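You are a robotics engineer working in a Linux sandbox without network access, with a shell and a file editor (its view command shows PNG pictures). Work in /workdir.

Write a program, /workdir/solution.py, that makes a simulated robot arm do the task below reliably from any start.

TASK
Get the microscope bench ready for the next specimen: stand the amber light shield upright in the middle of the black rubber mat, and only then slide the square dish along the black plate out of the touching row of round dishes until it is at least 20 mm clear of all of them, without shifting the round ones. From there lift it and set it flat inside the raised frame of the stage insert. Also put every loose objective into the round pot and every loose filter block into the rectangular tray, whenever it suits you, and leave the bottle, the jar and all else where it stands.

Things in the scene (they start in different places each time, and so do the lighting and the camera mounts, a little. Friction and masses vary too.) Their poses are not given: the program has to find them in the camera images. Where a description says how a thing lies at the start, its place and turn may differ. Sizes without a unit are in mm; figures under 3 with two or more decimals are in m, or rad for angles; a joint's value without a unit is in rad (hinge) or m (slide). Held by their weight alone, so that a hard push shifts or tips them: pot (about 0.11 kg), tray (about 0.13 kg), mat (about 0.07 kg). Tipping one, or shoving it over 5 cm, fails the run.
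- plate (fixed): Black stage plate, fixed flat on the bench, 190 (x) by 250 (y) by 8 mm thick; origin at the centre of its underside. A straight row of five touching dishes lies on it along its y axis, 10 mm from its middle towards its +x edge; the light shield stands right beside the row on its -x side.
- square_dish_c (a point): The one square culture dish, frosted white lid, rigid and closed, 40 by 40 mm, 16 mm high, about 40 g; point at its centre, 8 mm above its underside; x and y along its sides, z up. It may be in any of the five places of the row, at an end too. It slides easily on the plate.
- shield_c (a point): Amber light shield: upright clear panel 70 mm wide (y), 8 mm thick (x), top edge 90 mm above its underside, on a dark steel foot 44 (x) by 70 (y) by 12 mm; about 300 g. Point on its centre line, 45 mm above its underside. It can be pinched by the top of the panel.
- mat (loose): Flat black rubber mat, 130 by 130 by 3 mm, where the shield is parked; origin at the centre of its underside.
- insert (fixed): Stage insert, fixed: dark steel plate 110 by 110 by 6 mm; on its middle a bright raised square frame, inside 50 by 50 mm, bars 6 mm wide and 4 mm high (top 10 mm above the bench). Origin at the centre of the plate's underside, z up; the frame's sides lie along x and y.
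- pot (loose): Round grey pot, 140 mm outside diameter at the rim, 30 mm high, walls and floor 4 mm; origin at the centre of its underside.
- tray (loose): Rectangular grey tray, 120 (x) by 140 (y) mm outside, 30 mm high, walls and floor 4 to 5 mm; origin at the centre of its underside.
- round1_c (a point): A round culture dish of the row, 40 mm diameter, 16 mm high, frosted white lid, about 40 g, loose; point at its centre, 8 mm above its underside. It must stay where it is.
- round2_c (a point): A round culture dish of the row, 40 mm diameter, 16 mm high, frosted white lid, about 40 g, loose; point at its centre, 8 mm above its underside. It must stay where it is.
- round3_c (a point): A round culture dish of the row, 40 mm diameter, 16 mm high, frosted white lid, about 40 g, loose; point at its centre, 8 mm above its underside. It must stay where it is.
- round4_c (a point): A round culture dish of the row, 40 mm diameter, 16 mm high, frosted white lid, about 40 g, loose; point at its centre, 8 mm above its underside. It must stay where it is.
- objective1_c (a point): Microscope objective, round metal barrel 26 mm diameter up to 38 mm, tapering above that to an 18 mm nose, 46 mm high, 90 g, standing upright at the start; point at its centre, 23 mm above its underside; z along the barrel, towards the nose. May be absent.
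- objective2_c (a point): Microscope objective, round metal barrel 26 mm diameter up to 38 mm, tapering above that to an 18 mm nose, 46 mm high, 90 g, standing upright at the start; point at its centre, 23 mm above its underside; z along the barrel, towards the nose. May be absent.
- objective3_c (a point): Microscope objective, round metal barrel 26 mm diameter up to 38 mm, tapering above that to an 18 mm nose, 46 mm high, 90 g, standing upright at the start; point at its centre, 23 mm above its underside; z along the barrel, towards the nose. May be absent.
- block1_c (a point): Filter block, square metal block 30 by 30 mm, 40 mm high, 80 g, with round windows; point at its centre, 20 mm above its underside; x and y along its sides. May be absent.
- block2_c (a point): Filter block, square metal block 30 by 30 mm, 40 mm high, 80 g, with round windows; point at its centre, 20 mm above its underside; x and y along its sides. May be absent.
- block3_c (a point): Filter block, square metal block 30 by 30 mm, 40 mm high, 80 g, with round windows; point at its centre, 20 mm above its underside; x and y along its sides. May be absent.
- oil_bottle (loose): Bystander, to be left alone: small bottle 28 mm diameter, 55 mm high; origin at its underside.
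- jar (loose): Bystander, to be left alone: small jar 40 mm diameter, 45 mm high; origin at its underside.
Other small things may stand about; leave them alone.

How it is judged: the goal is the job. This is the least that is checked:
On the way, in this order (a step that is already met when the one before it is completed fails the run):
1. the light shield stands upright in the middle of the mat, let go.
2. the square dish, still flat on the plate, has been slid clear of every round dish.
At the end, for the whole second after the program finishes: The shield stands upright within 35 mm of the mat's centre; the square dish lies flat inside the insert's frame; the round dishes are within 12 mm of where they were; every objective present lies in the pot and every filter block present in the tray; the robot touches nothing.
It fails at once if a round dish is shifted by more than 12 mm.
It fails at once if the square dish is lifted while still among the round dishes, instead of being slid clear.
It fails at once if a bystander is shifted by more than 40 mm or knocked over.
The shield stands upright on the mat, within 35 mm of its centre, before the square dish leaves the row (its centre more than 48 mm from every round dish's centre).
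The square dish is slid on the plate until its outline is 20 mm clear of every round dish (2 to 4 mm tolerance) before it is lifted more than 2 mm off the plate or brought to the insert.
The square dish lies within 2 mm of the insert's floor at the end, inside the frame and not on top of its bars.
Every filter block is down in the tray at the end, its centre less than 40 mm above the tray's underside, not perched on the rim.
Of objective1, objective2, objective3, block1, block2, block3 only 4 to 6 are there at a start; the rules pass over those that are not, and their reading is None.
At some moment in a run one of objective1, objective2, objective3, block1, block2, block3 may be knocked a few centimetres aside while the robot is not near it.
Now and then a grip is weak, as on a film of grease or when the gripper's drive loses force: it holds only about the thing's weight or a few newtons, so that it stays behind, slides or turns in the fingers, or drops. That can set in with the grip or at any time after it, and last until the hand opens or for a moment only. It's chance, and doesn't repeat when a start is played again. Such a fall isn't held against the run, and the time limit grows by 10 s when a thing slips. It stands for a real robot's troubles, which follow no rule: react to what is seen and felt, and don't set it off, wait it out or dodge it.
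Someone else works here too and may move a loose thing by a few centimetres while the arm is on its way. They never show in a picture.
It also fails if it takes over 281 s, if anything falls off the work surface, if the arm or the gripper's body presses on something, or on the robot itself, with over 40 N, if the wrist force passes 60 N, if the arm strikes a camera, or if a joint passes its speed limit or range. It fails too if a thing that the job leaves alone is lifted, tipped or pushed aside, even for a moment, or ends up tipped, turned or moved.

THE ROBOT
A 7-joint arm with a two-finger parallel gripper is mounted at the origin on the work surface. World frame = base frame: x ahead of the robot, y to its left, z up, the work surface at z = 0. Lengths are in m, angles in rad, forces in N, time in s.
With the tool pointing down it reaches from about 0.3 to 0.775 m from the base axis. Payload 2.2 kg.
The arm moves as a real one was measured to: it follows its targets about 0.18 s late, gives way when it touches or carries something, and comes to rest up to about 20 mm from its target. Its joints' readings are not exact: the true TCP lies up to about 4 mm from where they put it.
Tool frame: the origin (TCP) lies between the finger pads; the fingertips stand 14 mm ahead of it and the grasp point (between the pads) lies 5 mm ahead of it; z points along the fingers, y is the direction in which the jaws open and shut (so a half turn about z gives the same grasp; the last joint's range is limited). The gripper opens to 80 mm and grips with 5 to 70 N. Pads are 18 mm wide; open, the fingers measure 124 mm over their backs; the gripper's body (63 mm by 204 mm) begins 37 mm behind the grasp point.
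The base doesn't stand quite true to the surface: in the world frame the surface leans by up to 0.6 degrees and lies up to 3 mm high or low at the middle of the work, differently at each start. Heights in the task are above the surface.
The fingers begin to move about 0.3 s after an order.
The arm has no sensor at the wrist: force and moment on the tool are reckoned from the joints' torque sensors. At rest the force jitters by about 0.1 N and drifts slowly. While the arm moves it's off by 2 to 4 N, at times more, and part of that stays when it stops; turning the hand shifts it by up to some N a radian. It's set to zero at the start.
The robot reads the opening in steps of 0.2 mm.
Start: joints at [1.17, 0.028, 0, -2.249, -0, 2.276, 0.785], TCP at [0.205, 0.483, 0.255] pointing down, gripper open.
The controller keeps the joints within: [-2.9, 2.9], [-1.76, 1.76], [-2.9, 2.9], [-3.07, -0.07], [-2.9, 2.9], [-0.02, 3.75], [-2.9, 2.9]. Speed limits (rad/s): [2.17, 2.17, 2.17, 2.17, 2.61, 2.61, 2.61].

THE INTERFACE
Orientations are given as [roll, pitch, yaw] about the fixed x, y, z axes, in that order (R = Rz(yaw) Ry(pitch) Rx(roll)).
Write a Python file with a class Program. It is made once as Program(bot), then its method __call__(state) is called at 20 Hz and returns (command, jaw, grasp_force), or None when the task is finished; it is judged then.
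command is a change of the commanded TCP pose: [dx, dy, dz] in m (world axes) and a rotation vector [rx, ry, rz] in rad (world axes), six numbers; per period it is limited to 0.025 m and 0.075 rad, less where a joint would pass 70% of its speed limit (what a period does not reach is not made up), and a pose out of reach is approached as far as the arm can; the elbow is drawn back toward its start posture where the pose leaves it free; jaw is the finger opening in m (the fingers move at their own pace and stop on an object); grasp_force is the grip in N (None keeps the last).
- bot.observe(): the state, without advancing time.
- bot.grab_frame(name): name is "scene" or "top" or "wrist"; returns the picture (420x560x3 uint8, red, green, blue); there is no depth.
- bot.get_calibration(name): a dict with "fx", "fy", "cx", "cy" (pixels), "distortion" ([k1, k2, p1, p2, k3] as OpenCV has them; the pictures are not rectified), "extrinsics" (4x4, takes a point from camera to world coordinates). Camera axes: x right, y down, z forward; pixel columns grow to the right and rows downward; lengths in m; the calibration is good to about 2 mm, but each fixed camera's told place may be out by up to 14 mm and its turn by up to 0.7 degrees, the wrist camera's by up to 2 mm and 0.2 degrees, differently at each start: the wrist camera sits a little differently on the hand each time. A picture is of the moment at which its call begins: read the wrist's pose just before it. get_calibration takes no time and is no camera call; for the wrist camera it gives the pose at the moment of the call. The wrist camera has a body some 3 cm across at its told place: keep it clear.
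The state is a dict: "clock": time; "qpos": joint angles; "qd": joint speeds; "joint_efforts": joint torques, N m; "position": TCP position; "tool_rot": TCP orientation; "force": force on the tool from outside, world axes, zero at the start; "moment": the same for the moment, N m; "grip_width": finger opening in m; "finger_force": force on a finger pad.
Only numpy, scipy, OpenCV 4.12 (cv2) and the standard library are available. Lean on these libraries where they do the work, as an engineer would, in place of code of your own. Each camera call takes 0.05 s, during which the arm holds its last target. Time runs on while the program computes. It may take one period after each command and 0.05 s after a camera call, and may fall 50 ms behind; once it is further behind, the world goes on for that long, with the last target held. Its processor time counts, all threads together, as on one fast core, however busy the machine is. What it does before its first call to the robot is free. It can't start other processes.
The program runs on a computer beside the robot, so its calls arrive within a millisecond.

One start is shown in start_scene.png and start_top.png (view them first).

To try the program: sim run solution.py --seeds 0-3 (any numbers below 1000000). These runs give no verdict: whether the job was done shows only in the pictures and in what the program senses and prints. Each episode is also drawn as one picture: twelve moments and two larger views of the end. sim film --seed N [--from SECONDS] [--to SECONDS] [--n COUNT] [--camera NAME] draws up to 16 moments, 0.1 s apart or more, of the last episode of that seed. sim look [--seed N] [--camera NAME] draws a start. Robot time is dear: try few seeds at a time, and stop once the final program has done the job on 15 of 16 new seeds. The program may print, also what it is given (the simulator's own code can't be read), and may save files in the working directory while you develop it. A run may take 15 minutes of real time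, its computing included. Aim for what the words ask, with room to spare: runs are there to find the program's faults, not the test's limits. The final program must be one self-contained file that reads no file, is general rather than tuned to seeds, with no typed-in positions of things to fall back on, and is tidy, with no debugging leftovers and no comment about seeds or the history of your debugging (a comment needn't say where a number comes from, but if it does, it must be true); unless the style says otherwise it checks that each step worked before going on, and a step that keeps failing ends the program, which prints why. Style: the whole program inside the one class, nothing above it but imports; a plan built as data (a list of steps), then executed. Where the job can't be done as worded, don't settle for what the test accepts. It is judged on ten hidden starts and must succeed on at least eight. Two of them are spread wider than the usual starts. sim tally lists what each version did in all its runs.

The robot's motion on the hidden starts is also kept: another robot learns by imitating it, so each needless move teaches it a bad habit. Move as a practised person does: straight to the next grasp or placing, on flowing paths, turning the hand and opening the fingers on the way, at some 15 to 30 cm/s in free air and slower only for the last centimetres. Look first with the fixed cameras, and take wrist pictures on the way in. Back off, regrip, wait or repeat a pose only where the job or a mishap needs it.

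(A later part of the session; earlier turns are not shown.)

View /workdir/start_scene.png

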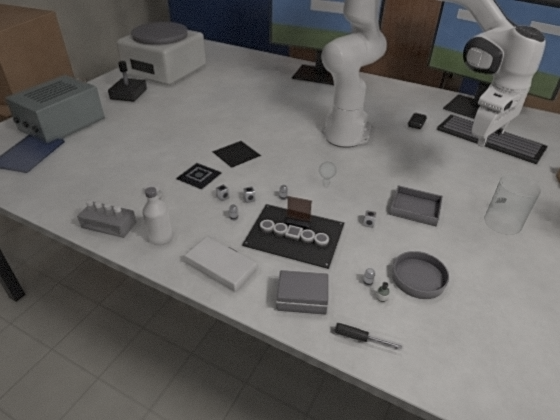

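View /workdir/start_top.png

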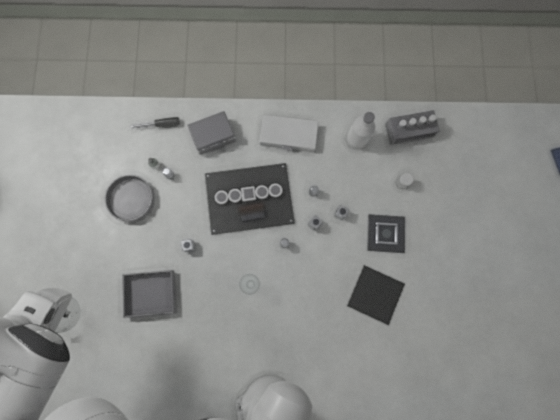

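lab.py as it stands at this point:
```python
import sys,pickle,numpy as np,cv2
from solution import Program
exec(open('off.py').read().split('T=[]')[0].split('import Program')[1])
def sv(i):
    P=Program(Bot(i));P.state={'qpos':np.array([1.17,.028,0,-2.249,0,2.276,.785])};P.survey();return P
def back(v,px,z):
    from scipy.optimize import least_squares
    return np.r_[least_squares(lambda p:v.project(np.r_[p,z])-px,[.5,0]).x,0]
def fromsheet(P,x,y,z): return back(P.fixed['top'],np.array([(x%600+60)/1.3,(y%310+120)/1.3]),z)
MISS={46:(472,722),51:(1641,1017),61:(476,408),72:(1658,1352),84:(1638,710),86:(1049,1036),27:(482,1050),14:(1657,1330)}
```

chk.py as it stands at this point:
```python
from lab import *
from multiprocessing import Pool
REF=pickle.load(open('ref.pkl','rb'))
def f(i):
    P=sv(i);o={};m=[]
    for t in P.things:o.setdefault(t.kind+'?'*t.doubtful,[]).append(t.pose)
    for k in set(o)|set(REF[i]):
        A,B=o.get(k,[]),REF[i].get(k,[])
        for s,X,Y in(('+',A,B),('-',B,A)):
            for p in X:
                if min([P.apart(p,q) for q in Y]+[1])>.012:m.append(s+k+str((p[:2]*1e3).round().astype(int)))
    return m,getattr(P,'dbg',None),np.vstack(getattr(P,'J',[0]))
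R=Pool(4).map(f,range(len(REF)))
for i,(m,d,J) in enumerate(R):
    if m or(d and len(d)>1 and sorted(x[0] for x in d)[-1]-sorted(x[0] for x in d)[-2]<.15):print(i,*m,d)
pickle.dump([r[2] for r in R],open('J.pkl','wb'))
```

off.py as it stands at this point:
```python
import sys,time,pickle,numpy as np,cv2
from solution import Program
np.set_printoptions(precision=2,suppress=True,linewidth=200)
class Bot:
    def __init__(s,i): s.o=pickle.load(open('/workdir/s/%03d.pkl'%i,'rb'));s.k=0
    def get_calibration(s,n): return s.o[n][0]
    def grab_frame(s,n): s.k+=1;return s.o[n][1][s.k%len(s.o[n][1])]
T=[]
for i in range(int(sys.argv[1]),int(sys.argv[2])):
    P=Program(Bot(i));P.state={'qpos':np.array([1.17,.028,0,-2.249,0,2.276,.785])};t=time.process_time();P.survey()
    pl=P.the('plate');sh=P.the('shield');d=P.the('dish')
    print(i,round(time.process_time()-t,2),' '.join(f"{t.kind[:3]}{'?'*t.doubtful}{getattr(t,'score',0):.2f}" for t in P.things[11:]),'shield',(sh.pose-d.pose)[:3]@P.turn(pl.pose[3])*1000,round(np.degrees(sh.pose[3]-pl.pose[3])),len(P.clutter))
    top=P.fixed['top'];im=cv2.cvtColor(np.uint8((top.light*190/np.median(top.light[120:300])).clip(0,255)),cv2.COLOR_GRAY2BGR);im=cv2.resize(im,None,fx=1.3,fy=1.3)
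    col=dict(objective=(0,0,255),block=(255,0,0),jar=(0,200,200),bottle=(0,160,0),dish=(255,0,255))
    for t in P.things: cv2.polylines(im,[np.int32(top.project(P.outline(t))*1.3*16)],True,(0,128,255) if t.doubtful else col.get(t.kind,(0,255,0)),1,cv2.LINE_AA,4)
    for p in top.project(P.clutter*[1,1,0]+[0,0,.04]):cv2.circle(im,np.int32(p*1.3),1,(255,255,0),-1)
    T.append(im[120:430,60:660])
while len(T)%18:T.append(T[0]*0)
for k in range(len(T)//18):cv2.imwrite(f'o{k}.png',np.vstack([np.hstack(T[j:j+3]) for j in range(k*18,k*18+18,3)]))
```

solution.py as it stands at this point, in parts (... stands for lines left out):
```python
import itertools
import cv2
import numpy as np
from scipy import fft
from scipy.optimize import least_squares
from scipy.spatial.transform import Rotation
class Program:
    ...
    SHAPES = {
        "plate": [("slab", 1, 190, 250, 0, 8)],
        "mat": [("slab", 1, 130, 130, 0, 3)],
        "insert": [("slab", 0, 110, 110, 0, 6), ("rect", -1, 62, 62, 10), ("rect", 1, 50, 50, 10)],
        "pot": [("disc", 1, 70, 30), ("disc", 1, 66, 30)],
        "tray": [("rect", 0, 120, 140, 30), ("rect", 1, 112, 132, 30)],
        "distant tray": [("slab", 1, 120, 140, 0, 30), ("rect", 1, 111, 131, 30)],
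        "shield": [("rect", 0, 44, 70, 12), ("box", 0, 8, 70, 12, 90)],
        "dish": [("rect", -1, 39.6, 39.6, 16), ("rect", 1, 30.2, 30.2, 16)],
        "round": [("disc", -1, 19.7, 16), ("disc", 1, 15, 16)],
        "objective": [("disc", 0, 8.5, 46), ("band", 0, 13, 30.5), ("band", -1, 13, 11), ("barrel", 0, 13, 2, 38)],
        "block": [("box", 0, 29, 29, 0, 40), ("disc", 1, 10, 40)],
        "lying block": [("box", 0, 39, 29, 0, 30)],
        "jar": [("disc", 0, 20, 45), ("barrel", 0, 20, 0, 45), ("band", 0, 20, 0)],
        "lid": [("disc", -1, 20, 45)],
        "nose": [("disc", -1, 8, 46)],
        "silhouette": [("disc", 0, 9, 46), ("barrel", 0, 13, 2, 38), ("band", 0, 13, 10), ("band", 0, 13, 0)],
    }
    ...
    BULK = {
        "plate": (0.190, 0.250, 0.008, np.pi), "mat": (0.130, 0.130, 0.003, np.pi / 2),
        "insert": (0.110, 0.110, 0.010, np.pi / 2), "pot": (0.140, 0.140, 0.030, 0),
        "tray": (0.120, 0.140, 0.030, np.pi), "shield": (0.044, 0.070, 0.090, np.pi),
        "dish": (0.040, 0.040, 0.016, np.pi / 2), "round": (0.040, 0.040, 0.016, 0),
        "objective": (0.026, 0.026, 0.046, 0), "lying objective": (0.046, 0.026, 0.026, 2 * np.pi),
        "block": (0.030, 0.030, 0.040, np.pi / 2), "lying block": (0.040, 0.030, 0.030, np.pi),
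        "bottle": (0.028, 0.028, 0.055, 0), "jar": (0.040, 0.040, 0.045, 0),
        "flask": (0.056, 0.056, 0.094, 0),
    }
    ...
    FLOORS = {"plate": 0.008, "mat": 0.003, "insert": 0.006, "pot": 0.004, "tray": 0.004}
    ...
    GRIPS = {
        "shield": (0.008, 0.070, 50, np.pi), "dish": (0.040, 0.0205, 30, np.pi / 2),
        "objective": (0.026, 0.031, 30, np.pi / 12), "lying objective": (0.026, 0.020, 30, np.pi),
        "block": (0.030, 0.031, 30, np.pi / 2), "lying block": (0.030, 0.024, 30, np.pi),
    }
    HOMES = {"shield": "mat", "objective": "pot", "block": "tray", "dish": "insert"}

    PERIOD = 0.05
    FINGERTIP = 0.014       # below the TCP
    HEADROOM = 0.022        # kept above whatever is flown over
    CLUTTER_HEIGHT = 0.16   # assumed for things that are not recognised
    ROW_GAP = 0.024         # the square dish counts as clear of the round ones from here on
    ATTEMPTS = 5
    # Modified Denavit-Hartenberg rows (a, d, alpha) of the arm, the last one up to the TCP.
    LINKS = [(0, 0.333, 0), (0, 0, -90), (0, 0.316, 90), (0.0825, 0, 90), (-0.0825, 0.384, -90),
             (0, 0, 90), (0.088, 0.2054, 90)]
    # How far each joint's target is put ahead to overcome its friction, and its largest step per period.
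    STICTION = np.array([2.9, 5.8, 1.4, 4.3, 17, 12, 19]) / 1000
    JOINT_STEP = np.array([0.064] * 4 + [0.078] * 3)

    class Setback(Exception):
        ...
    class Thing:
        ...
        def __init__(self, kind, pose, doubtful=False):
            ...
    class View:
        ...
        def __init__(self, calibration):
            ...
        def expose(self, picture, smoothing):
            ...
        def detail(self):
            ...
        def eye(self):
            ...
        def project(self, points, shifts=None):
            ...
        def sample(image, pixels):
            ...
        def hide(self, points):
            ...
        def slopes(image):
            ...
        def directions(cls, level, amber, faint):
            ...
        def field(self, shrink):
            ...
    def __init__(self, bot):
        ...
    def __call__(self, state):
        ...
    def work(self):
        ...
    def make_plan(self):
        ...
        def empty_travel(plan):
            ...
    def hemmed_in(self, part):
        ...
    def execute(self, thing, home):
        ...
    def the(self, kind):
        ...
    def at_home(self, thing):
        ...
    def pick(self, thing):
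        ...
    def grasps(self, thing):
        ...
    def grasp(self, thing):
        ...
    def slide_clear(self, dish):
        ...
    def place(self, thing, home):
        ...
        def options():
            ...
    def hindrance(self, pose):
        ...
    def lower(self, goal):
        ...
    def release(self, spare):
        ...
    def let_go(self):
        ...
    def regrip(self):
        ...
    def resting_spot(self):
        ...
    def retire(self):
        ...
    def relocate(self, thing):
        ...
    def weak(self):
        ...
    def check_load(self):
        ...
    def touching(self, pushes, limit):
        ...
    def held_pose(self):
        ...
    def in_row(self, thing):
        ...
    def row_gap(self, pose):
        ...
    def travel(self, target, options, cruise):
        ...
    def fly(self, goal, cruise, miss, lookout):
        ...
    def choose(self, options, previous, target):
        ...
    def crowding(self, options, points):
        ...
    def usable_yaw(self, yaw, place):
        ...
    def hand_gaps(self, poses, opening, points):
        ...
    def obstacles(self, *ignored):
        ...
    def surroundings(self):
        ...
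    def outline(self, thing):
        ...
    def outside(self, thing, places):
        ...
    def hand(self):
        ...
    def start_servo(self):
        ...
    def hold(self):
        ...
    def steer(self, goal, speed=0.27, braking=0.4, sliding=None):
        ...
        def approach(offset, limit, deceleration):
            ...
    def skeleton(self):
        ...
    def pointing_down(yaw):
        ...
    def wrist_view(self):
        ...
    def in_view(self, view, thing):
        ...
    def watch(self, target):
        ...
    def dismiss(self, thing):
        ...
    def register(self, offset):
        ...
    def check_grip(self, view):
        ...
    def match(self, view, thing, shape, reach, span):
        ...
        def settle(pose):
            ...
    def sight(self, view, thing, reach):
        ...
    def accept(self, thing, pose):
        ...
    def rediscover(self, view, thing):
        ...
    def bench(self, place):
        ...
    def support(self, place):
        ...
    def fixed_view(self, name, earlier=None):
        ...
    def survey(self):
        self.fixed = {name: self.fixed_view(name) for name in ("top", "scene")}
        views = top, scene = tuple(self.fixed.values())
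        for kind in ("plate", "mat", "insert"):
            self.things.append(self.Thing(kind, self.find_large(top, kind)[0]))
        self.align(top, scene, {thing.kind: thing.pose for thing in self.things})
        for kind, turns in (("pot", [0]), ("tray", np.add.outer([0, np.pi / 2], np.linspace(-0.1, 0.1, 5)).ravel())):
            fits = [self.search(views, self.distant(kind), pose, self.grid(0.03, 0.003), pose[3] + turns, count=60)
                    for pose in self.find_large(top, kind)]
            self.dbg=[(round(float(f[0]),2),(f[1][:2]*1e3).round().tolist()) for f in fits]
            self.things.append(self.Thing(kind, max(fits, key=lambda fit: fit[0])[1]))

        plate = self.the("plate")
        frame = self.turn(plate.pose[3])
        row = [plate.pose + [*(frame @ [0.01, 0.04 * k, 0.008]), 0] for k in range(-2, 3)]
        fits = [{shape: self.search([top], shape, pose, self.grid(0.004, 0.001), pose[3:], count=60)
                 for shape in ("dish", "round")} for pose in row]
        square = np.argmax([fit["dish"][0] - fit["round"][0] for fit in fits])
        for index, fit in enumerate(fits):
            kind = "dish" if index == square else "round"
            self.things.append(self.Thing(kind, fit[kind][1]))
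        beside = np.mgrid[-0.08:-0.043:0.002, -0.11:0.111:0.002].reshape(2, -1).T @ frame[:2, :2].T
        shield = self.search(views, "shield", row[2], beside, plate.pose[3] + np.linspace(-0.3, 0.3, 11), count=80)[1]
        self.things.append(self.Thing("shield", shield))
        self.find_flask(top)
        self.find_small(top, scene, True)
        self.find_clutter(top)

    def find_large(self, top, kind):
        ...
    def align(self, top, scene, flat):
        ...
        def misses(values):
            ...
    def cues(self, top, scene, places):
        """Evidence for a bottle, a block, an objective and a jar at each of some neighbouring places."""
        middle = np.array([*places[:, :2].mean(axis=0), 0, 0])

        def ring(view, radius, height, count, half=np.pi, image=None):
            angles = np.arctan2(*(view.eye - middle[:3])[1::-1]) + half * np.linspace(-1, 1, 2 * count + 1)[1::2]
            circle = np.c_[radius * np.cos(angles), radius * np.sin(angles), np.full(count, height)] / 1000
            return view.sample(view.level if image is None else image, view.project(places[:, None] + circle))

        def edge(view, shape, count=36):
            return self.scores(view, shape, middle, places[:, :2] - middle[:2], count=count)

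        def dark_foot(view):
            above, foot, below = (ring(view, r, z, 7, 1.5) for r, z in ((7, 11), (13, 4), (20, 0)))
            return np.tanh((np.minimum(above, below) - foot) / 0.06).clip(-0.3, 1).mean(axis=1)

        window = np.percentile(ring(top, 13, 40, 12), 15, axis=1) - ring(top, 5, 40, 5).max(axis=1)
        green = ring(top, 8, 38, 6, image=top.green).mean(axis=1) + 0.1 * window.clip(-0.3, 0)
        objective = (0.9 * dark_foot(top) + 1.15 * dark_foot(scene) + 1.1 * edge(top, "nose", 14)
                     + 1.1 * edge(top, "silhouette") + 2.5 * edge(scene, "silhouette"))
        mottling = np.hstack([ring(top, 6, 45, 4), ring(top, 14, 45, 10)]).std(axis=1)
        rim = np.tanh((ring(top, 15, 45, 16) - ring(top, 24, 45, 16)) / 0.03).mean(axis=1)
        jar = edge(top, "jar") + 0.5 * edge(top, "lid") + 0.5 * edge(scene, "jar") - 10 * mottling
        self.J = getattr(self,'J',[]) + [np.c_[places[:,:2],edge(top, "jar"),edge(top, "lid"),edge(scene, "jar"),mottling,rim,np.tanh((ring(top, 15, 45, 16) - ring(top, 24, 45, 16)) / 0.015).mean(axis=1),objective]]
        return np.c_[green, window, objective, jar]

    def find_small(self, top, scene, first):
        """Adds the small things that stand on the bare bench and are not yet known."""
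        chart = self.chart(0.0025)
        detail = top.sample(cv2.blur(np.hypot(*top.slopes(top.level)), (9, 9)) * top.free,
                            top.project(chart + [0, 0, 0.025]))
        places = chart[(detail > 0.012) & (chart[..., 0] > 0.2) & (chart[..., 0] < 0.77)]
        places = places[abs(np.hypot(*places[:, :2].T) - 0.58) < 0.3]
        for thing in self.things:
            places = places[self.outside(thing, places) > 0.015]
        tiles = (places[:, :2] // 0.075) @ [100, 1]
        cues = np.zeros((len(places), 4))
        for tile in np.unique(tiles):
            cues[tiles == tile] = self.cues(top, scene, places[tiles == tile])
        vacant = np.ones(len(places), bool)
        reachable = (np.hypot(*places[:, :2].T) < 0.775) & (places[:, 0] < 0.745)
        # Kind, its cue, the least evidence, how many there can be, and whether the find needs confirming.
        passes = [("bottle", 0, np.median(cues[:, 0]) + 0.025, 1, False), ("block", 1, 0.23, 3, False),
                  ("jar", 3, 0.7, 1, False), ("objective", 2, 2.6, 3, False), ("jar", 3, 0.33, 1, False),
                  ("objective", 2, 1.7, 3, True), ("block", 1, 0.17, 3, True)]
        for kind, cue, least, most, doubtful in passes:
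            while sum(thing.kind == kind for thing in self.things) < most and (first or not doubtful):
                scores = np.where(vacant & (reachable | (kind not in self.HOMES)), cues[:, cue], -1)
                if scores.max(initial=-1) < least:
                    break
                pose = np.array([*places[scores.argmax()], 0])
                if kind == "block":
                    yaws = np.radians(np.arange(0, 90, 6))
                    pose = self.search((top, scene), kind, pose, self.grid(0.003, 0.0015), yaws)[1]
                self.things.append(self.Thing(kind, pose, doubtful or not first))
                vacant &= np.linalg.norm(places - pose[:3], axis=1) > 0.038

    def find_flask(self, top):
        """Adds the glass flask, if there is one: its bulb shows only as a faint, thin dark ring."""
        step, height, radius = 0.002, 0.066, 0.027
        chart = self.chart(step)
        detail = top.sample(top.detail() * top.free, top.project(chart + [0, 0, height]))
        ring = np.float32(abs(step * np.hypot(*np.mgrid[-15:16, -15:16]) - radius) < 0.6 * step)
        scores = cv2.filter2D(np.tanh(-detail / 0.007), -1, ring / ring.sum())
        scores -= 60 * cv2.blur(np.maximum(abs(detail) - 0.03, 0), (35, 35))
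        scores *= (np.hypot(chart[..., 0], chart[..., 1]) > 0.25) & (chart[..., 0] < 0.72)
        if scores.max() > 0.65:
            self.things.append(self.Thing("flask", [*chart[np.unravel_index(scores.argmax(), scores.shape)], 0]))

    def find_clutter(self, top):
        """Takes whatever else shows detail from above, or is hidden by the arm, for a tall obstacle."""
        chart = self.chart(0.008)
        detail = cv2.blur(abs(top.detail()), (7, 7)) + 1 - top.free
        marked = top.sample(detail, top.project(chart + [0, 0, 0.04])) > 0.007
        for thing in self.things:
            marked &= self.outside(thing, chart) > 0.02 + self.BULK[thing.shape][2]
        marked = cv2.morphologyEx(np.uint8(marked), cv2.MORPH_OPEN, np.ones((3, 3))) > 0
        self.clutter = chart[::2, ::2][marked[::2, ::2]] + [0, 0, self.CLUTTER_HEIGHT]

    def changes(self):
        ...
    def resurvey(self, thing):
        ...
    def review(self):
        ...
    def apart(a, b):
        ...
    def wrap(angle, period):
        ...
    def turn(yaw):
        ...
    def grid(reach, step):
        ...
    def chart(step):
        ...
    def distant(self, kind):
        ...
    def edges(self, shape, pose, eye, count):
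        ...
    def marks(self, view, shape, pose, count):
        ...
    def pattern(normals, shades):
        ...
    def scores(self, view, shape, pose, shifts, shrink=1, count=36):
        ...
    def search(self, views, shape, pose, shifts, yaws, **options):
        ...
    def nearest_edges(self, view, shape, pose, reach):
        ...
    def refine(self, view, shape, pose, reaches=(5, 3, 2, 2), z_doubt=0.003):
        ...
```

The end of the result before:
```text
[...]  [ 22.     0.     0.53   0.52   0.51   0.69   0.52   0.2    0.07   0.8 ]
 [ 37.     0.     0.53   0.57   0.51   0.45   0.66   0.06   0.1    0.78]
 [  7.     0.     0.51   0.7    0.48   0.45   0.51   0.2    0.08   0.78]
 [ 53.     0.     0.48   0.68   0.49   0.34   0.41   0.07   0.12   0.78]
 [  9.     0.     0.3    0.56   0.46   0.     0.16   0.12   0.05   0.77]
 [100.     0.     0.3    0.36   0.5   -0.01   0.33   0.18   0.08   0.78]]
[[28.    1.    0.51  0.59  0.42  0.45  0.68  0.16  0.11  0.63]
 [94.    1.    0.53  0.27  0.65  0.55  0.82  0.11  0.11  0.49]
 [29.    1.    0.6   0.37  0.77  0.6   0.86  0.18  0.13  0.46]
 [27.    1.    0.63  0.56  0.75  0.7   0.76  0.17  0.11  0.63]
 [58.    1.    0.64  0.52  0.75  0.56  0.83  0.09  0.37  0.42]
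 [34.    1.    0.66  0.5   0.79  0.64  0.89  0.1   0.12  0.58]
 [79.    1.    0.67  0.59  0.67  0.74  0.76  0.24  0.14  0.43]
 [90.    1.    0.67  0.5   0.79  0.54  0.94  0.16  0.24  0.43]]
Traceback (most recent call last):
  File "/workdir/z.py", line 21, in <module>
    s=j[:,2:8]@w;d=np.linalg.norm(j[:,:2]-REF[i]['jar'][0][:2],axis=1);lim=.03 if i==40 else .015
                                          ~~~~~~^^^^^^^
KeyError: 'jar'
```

```bash
cd /workdir && cat > z.py <<'E'
from lab import *
REF=pickle.load(open('ref.pkl','rb'));np.set_printoptions(precision=2,suppress=True,linewidth=200)
J=pickle.load(open('J.pkl','rb'))
print([i for i in range(109) if 'jar' not in REF[i]])
for w in([1,.5,.5,-10,0,0],[1,.5,.5,-10,.5,0],[.5,0,.3,-10,1,0],[.3,0,.2,-10,0,1],[0,0,0,-10,0,1],[.3,0,0,-5,0,1],[.5,0,.5,-20,0,1],[.5,0,0,-10,0,1]):
    t=[];b=[]
    for i,j in enumerate(J):
        if 'jar' not in REF[i]: t.append(9);b.append(-9);continue
        s=j[:,2:8]@w;d=np.linalg.norm(j[:,:2]-REF[i]['jar'][0][:2],axis=1);lim=.03 if i==40 or i in MISS else .015
        far=d>.04
        for k in('objective','objective?','block','flask'):
            for p in REF[i].get(k,[]):far&=np.linalg.norm(j[:,:2]-p[:2],axis=1)>.038
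        t.append(s[d<lim].max(initial=-9));b.append(s[far].max())
    t=np.array(t);b=np.array(b);print(w,'true',np.sort(t)[:6],np.argsort(t)[:6],'false',np.sort(b)[-4:],'wrong',np.where(t<b)[0])
    o=[]
    for i,j in enumerate(J):
        for p in REF[i].get('objective',[])+REF[i].get('objective?',[]):
            o.append((j[:,2:8]@w)[np.linalg.norm(j[:,:2]-p[:2],axis=1)<.02].max(initial=-9))
    print('   on objectives',np.sort(o)[-4:])
E
OMP_NUM_THREADS=1 python3 z.py
```

```text
[38]
[1, 0.5, 0.5, -10, 0, 0] true [0.25 0.32 0.34 0.37 0.39 0.41] [72 51 92 86 14 27] false [0.5  0.51 0.51 0.55] wrong [27 46 61 72 84 86]
   on objectives [0.07 0.11 0.14 0.37]
[1, 0.5, 0.5, -10, 0.5, 0] true [0.57 0.6  0.63 0.67 0.68 0.7 ] [60 86 73 72 46 27] false [0.83 0.86 0.89 0.96] wrong [36 46 60 84 86]
   on objectives [0.18 0.2  0.38 0.62]
[0.5, 0, 0.3, -10, 1, 0] true [0.31 0.53 0.58 0.58 0.64 0.69] [60 21 36 73 86 32] false [0.85 0.85 0.89 1.  ] wrong [21 36 60]
   on objectives [0.24 0.3  0.38 0.5 ]
[0.3, 0, 0.2, -10, 0, 1] true [0.14 0.35 0.43 0.57 0.58 0.66] [60 21 36 73 32 92] false [0.86 0.91 0.96 1.  ] wrong [ 1 21 32 36 60 73]
   on objectives [0.28 0.31 0.38 0.5 ]
[0, 0, 0, -10, 0, 1] true [0.02 0.21 0.32 0.42 0.49 0.49] [60 21 36 32 73 92] false [0.84 0.85 0.87 0.89] wrong [ 1 21 32 36 60 73 92 94]
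   on objectives [0.28 0.31 0.4  0.42]
[0.3, 0, 0, -5, 0, 1] true [0.14 0.43 0.53 0.57 0.58 0.78] [60 36 21 32 73 86] false [0.92 0.92 0.96 1.  ] wrong [ 1 21 32 36 46 60 73]
   on objectives [0.42 0.42 0.51 0.61]
[0.5, 0, 0.5, -20, 0, 1] true [0.19 0.3  0.43 0.48 0.61 0.64] [60 92 21 36 73 32] false [0.82 0.92 0.96 1.03] wrong [21 36 60 92 94]
   on objectives [0.1  0.12 0.15 0.36]
[0.5, 0, 0, -10, 0, 1] true [0.16 0.36 0.47 0.51 0.61 0.71] [60 21 36 73 32 92] false [0.89 0.93 0.94 1.  ] wrong [ 1 21 32 36 46 60 73]
   on objectives [0.28 0.32 0.4  0.59]
```

```bash
cd /workdir && python3 - <<'E'
import re
s=open('/workdir/solution.py').read()
def rep(a,b,n=1):
    global s
    assert s.count(a)==n,(s.count(a),a)
    s=s.replace(a,b)
s=re.sub(r" *self\.(J|dbg) ?=.*\n","",s)
rep('''jar = edge(top, "jar") + 0.5 * edge(top, "lid") + 0.5 * edge(scene, "jar") - 10 * mottling''','''jar = edge(top, "jar") + 0.5 * (edge(top, "lid") + edge(scene, "jar") + rim) - 10 * mottling''')
rep('''("jar", 3, 0.7, 1, False), ("objective", 2, 2.6, 3, False), ("jar", 3, 0.33, 1, False),''','''("jar", 3, 1.0, 1, False), ("objective", 2, 2.6, 3, False), ("jar", 3, 0.55, 3, False),''')
rep('''        # Kind, its cue, the least evidence, how many there can be, and whether the find needs confirming.
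''','''        # Kind, its cue, the least evidence, how many to take at most, and whether the find needs confirming.
        # The jar can be faint, so a few likely places for it are all kept clear of.
''')
rep('''            self.things.append(self.Thing(kind, max(fits, key=lambda fit: fit[0])[1]))
''','''            _, pose = max(fits, key=lambda fit: fit[0] - 4 * max(0, np.hypot(*fit[1][:2]) - self.EASY_REACH))
            self.things.append(self.Thing(kind, pose))
''')
rep('''    ATTEMPTS = 5
''','''    EASY_REACH = 0.72       # a container seen further out than this is likely to be something else
    ATTEMPTS = 5
''')
rep('''            marked &= self.outside(thing, chart) > 0.02 + self.BULK[thing.shape][2]
''','''            shadow = 0 if thing.kind == "flask" else min(self.BULK[thing.shape][2], 0.05)
            marked &= self.outside(thing, chart) > 0.02 + shadow
''')
open('/workdir/solution.py','w').write(s)
E
OMP_NUM_THREADS=1 python3 chk.py | cut -c1-150; sed -i 's/range(int(sys.argv\[1\]),int(sys.argv\[2\]))/(range(int(sys.argv[1]),int(sys.argv[2])) if len(sys.argv)==3 else map(int,sys.argv[1:]))/' off.py;  OMP_NUM_THREADS=1 python3 off.py 38 40 46 48 49 50 51 61 72 79 81 84 86 87 100 28 94 60 | sed 's/0\.00//g'
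```

View /workdir/o0.png

```text
0 +jar[745  17] +jar[ 433 -358] None
1 +jar[543 149] None
4 +jar[ 608 -251] +jar[740  12] None
5 +jar[ 755 -268] +jar[ 768 -113] None
7 +jar[735 149] +jar[ 725 -296] None
8 +jar[768  59] +jar[458  97] None
9 +jar[738 -71] +jar[545 199] None
10 +jar[ 525 -166] +jar[ 735 -121] None
11 +jar[748  59] None
12 +jar[ 550 -163] +jar[ 605 -298] None
14 +jar[510 237] +jar[ 583 -111] None
15 +jar[ 750 -123] None
18 +jar[760 -63] +jar[ 550 -151] None
19 +jar[768  37] +jar[ 765 -366] None
20 +jar[ 573 -336] None
22 +jar[763  -8] None
23 +jar[385 384] None
24 +jar[ 615 -173] +jar[ 748 -216] None
25 +jar[513 -63] +jar[ 750 -258] None
27 +jar[ 600 -426] +jar[ 478 -313] +jar[768  54] -jar[ 586 -425] None
28 +jar[ 565 -171] +jar[ 525 -161] None
30 +jar[743  62] +jar[745 -71] None
31 +jar[753  34] +jar[ 763 -233] None
32 +jar[708 129] None
33 +jar[ 765 -253] +jar[ 733 -231] None
34 +jar[ 748 -303] +jar[768 -46] None
35 +jar[543  99] None
36 +jar[ 623 -341] +jar[ 475 -326] None
37 +jar[768 -46] None
39 +jar[ 530 -341] None
40 +objective[605 117] +objective[ 425 -248] -objective[610 102] -objective[ 433 -261] +dish[644  -1] -dish[649 -13] +round[ 630 -162] +round[ 634 -12
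42 +jar[753  27] +jar[645 384] None
43 +jar[ 603 -406] +jar[763 -88] None
44 +jar[473  89] +jar[ 768 -273] None
45 +jar[ 733 -116] +jar[ 765 -386] None
46 +jar[465  42] +jar[ 628 -398] +jar[758 327] -jar[ 616 -389] None
47 +jar[ 768 -228] +jar[ 763 -111] None
48 -block?[561 496] +tray[506 454] -tray[745 218] +jar[473 169] +jar[733 -63] None
49 +jar[550 312] +jar[ 678 -161] +mat[418 174] -mat[124 788] None
50 +jar[ 738 -303] None
52 +jar[538  47] +jar[748  17] None
53 +jar[ 633 -126] +jar[758  17] None
54 +jar[750  52] +jar[758 334] None
55 +jar[728   7] None
56 +jar[ 583 -403] None
57 +jar[560 -98] None
58 +jar[753  54] +jar[670 312] None
59 +jar[570 199] None
60 +jar[735  27] +jar[ 765 -368] None
61 +jar[768  42] None
62 +jar[548 194] None
64 +jar[ 298 -403] +jar[765 349] None
65 +jar[ 413 -318] None
66 +jar[363 357] None
68 +jar[755  47] +jar[748 -81] None
69 +jar[445 457] +jar[545 369] None
70 +jar[595 147] +jar[ 660 -391] None
72 +jar[ 635 -343] +jar[758  64] -jar[ 611 -336] None
74 +jar[733  27] +jar[768 297] None
75 +jar[515 374] +jar[768 -53] None
76 +jar[680   7] +jar[488  19] None
77 +jar[750 -91] +jar[ 765 -326] None
78 +jar[545 434] None
79 +tray[290 324] -tray[758 163] +jar[748  39] +jar[ 460 -126] None
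80 +jar[408 274] None
81 +shield[576 -97] -shield[ 623 -195] +jar[ 768 -108] None
83 +jar[768 -83] +jar[728 144] None
84 +jar[760  14] +jar[ 663 -371] +jar[540 119] -jar[ 654 -349] None
85 +jar[ 758 -121] +jar[755  12] None
86 +jar[525 144] +jar[ 655 -361] +jar[585 357] -jar[ 636 -351] None
87 +jar[ 703 -198] None
89 +jar[735  79] +jar[ 508 -388] None
90 +jar[768  47] +jar[610 259] None
91 +jar[490 287] None
92 +tray[ 555 -370] -tray[ 554 -357] None
94 +jar[718 -21] +jar[735 299] None
95 +jar[748 -63] +jar[360 322] None
97 +jar[768 227] +jar[435 -18] None
98 +jar[ 405 -308] None
99 +jar[748 212] +jar[543 347] None
100 -objective?[ 610 -431] +jar[750  32] +jar[ 608 -443] None
101 +jar[ 750 -228] +jar[ 653 -126] None
102 +jar[735  -8] None
104 +jar[750  32] +jar[ 605 -168] None
105 +jar[760  62] +jar[ 538 -183] None
106 +jar[ 768 -203] None
108 +jar[ 723 -143] +jar[730 -13] None
38 1.43 fla bot blo blo blo obj obj shield [-54.   6.   0.] -3 902
40 1.24 fla bot blo blo jar obj obj shield [-60.  14.   0.] 3 759
46 1.37 bot blo obj obj obj jar jar jar shield [-50.99  -4.16   0.  ] -7 800
48 1.39 fla bot blo blo obj obj jar jar jar shield [-48.96 -12.97   0.  ] -7 865
49 1.3 bot blo blo blo jar obj obj jar jar obj? shield [-61.     3.98   0.  ] 7 682
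50 1.22 fla bot blo blo jar obj obj obj jar shield [-54.49   9.94   0.  ] 7 751
51 1.26 fla bot blo blo blo obj obj obj jar shield [-52.06  15.     0.  ] -3 775
61 1.25 fla bot blo blo blo obj obj obj jar jar shield [-68.  -6.   0.] 14 785
72 1.4 fla bot blo blo obj obj obj jar jar shield [-53.05  -1.05   0.  ] -3 717
79 1.4 fla bot blo blo blo jar obj obj obj jar jar shield [-54.1  -4.    0. ] -10 845
81 1.39 fla bot blo blo blo jar obj obj obj jar shield [-65.    80.04   0.  ] 7 854
84 1.28 fla bot blo blo blo obj obj obj jar jar jar shield [-64. -16.   0.] -7 803
86 1.28 bot blo blo blo obj obj obj jar jar jar shield [-61.18  -9.21   0.  ] -7 834
87 1.2 fla bot blo blo blo jar obj obj jar shield [-51.89  -5.01   0.  ] -14 697
100 1.32 fla bot blo blo blo jar obj obj jar jar shield [-61.17  12.1    0.  ] 3 804
28 1.22 fla bot blo jar obj obj obj jar jar shield [-57.43  17.72   0.  ] 3 827
94 1.32 fla bot blo blo blo jar obj obj obj jar jar shield [-50.99 -13.9    0.  ] 3 781
60 1.32 fla bot blo blo blo obj obj obj jar jar jar shield [-60. -16.   0.] -3 790
```

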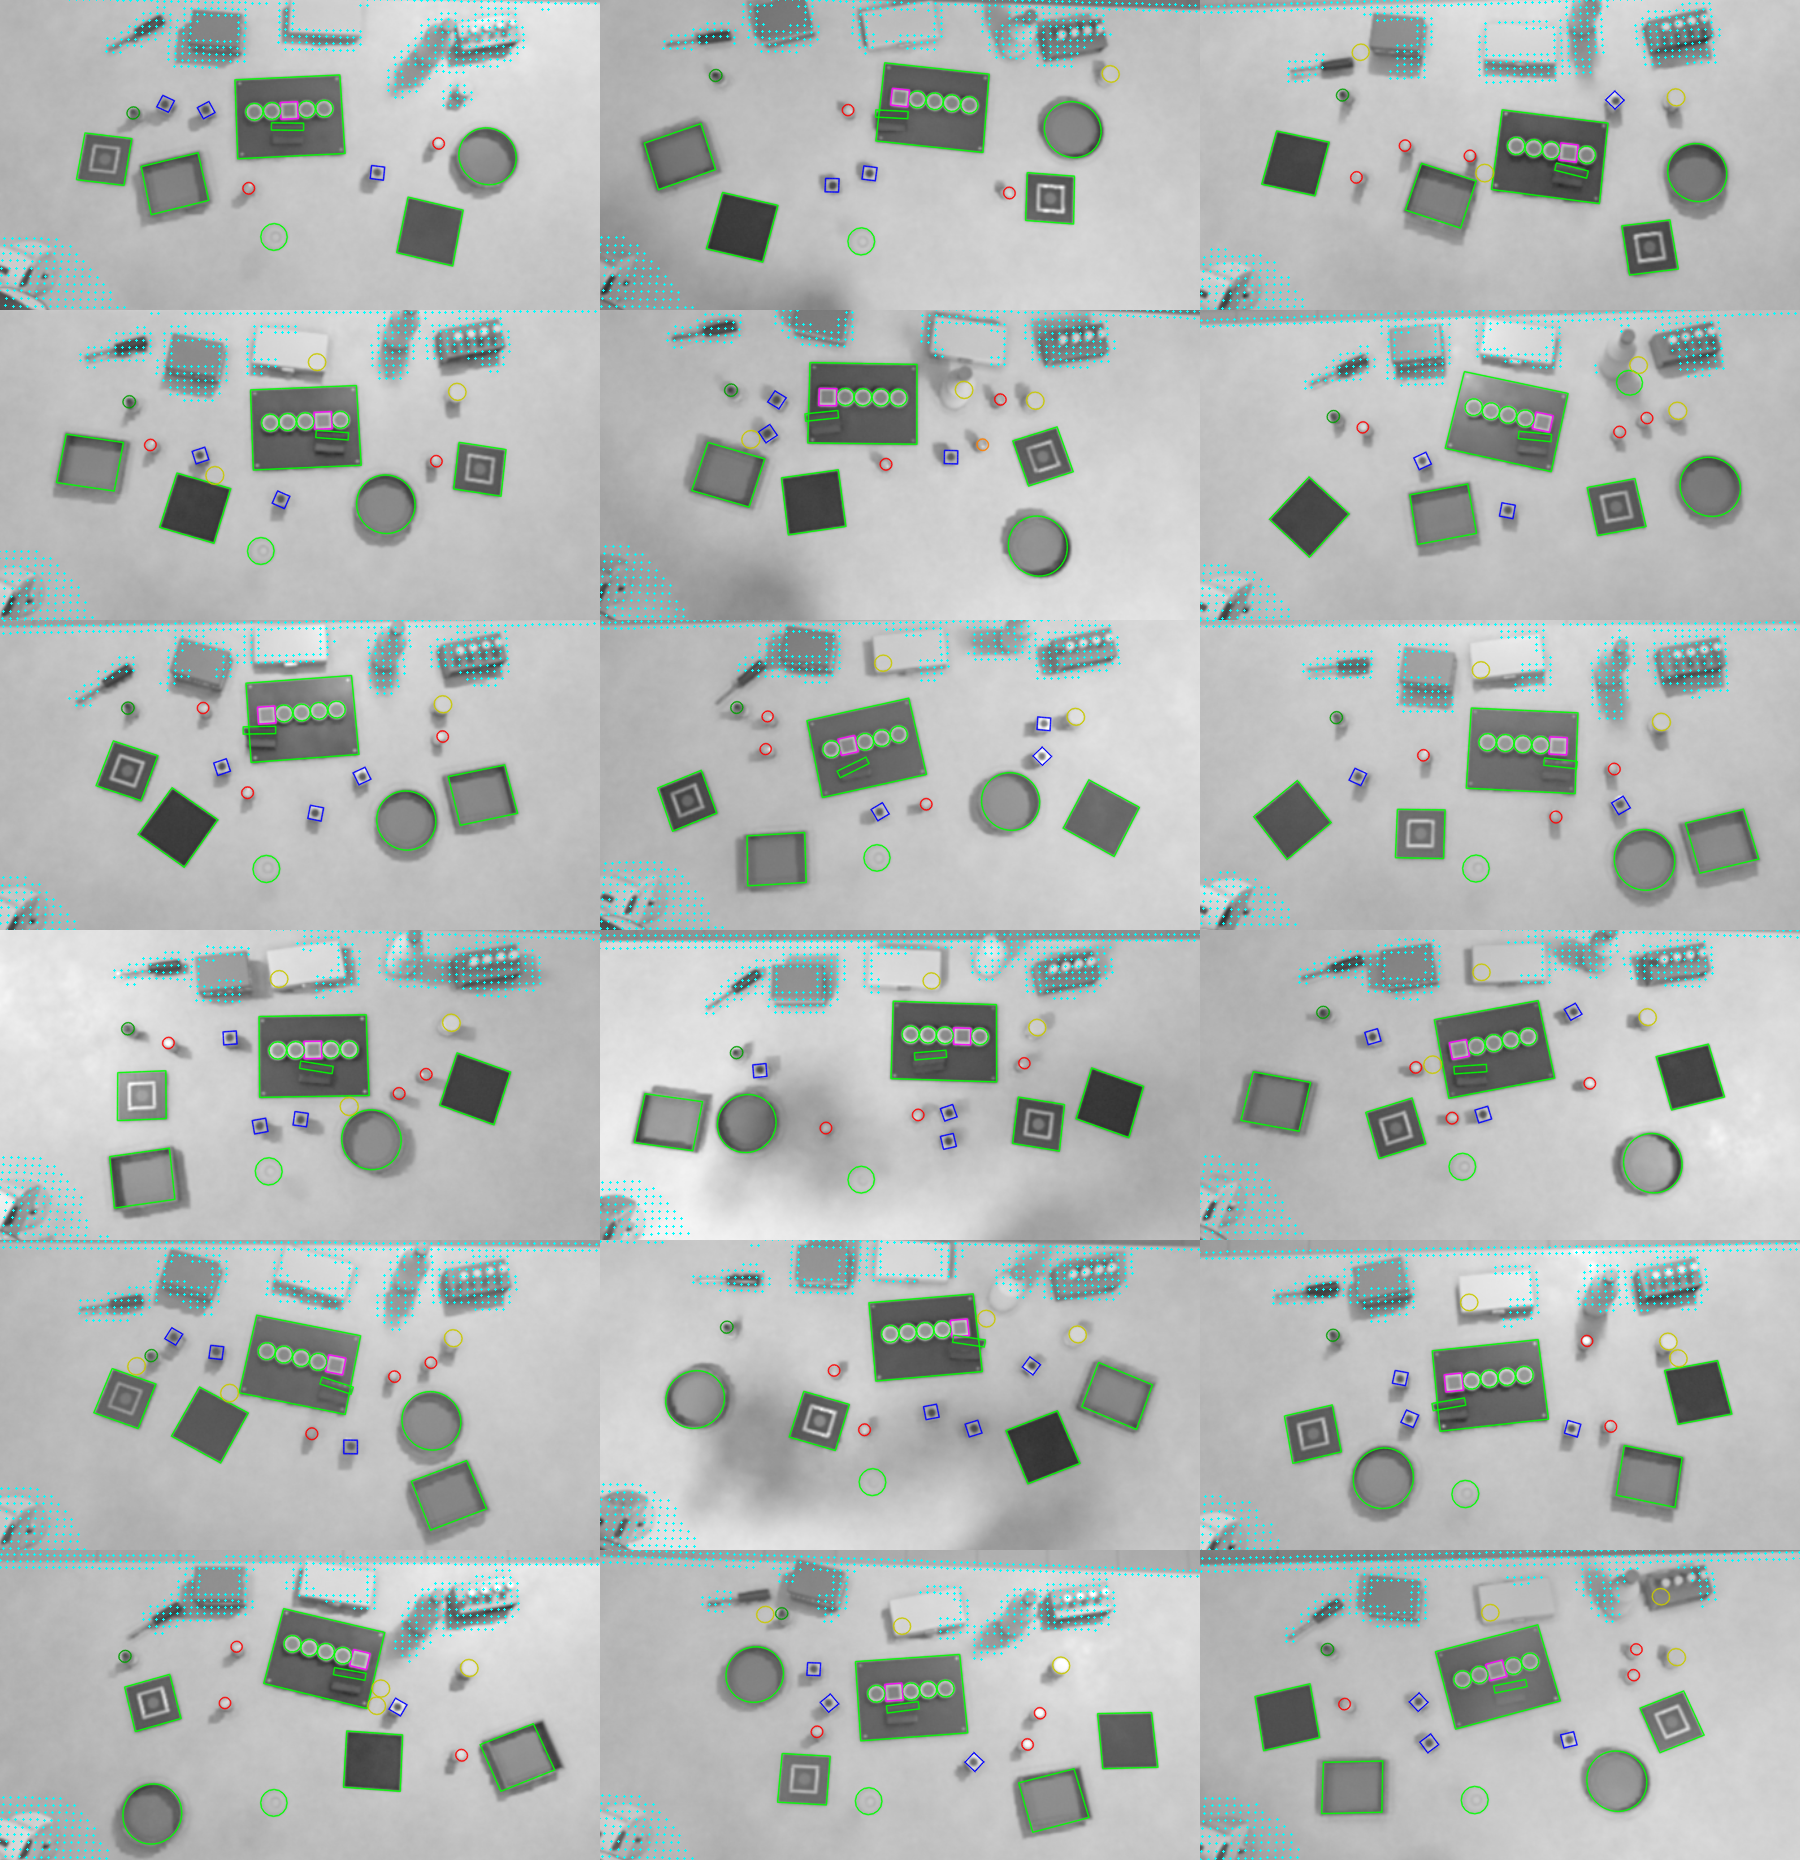

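```bash
cd /workdir && python3 - <<'E'
s=open('/workdir/solution.py').read()
def rep(a,b,n=1):
    global s
    assert s.count(a)==n,(s.count(a),a)
    s=s.replace(a,b)
a=s.index('        vacant = np.ones(len(places), bool)');b=s.index('    def find_flask')
s=s[:a]+'''        cues[(np.hypot(*places[:, :2].T) > 0.775) | (places[:, 0] > 0.745), 1:3] = -1
        for thing in self.things:
            cues[self.outside(thing, places) < 0.026, 3] = -1

        def peaks(cue, least, most):
            for _ in range(most):
                if cues[:, cue].max(initial=-1) < least:
                    return
                place = places[cues[:, cue].argmax()]
                cues[np.linalg.norm(places - place, axis=1) < 0.038] = -1
                yield np.array([*place, 0])

        def add(kind, cue, least, most, doubtful=not first):
            for pose in peaks(cue, least, most - sum(thing.kind == kind for thing in self.things)):
                if kind == "block":
                    yaws = np.radians(np.arange(0, 90, 6))
                    pose = self.search((top, scene), kind, pose, self.grid(0.003, 0.0015), yaws)[1]
                self.things.append(self.Thing(kind, pose, doubtful))

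        add("bottle", 0, np.median(cues[:, 0]) + 0.025, 1, False)
        add("block", 1, 0.23, 3)
        add("jar", 3, 1.0, 1, False)
        add("objective", 2, 2.6, 3)
        if first:
            # Faint evidence: the likely places of an unseen jar are avoided, and parts need confirming.
            if all(thing.kind != "jar" for thing in self.things):
                for pose in peaks(3, 0.55, 3):
                    self.clutter = np.vstack([self.clutter, self.outline(self.Thing("jar", pose))])
            add("objective", 2, 1.7, 3, True)
            add("block", 1, 0.17, 3, True)

'''+s[b:]
rep('''        self.clutter = chart[::2, ::2][marked[::2, ::2]] + [0, 0, self.CLUTTER_HEIGHT]''','''        self.clutter = np.vstack([self.clutter, chart[::2, ::2][marked[::2, ::2]] + [0, 0, self.CLUTTER_HEIGHT]])''')
open('/workdir/solution.py','w').write(s)
E
cat >> chk.py <<'E'
for i in range(109):
    P=sv(i)
    if 'jar' in REF[i] and all(t.kind!='jar' for t in P.things):
        c=P.clutter[P.clutter[:,2]<.1].reshape(-1,16,3).mean(1);print('weak',i,(np.linalg.norm(c[:,:2]-REF[i]['jar'][0][:2],axis=1)*1e3).round())
E
OMP_NUM_THREADS=1 python3 chk.py | cut -c1-150;  OMP_NUM_THREADS=1 python3 off.py 38 40 46 48 49 50 51 61 72 79 81 84 86 87 100 28 94 60 >/dev/null
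```

View /workdir/o0.png

```text
1 -jar[ 620 -401] None
7 -jar[ 608 -346] None
8 -jar[ 665 -371] None
14 -jar[ 650 -359] None
17 -jar[ 595 -406] None
21 -jar[ 675 -523] None
27 -jar[ 586 -425] None
32 -jar[ 653 -391] None
34 -jar[ 638 -408] None
35 -jar[ 618 -366] None
36 -jar[750  44] None
40 +jar[ 708 -488] -jar[ 715 -501] +mat[339 349] -mat[-47568  68062] +block[463  64] +block[434 147] -block[469  50] -block[439 132] +tray[492 491] -t
46 -jar[ 616 -389] None
48 -jar[ 660 -383] -block?[561 496] +tray[506 454] -tray[745 218] None
49 +mat[418 174] -mat[124 788] None
51 -jar[ 658 -334] None
57 -jar[ 665 -358] None
60 -jar[ 620 -393] None
61 -jar[ 626 -402] None
67 -jar[ 653 -351] None
72 -jar[ 611 -336] None
73 -jar[ 595 -421] None
79 +tray[290 324] -tray[758 163] None
81 +shield[576 -97] -shield[ 623 -195] None
84 -jar[ 654 -349] None
86 -jar[ 636 -351] None
92 -jar[ 720 -506] +tray[ 555 -370] -tray[ 554 -357] None
weak 1 [4.]
weak 7 [  0. 511. 128.]
weak 8 [  0. 442. 511.]
weak 14 [2.]
weak 17 [2.]
weak 21 [0.]
weak 27 [ 14. 512.]
weak 32 [0.]
weak 34 [  0. 152. 385.]
weak 35 [0.]
weak 36 [406.   0. 452.]
weak 46 [ 15. 730.]
weak 48 [  0. 328.]
weak 51 [8.]
weak 57 [3.]
weak 60 [435.   0. 147.]
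weak 61 [  4. 466.]
weak 67 [2.]
weak 72 [ 25. 426.]
weak 73 [0.]
weak 84 [379.  23. 576.]
weak 86 [21.]
weak 92 [0.]
```

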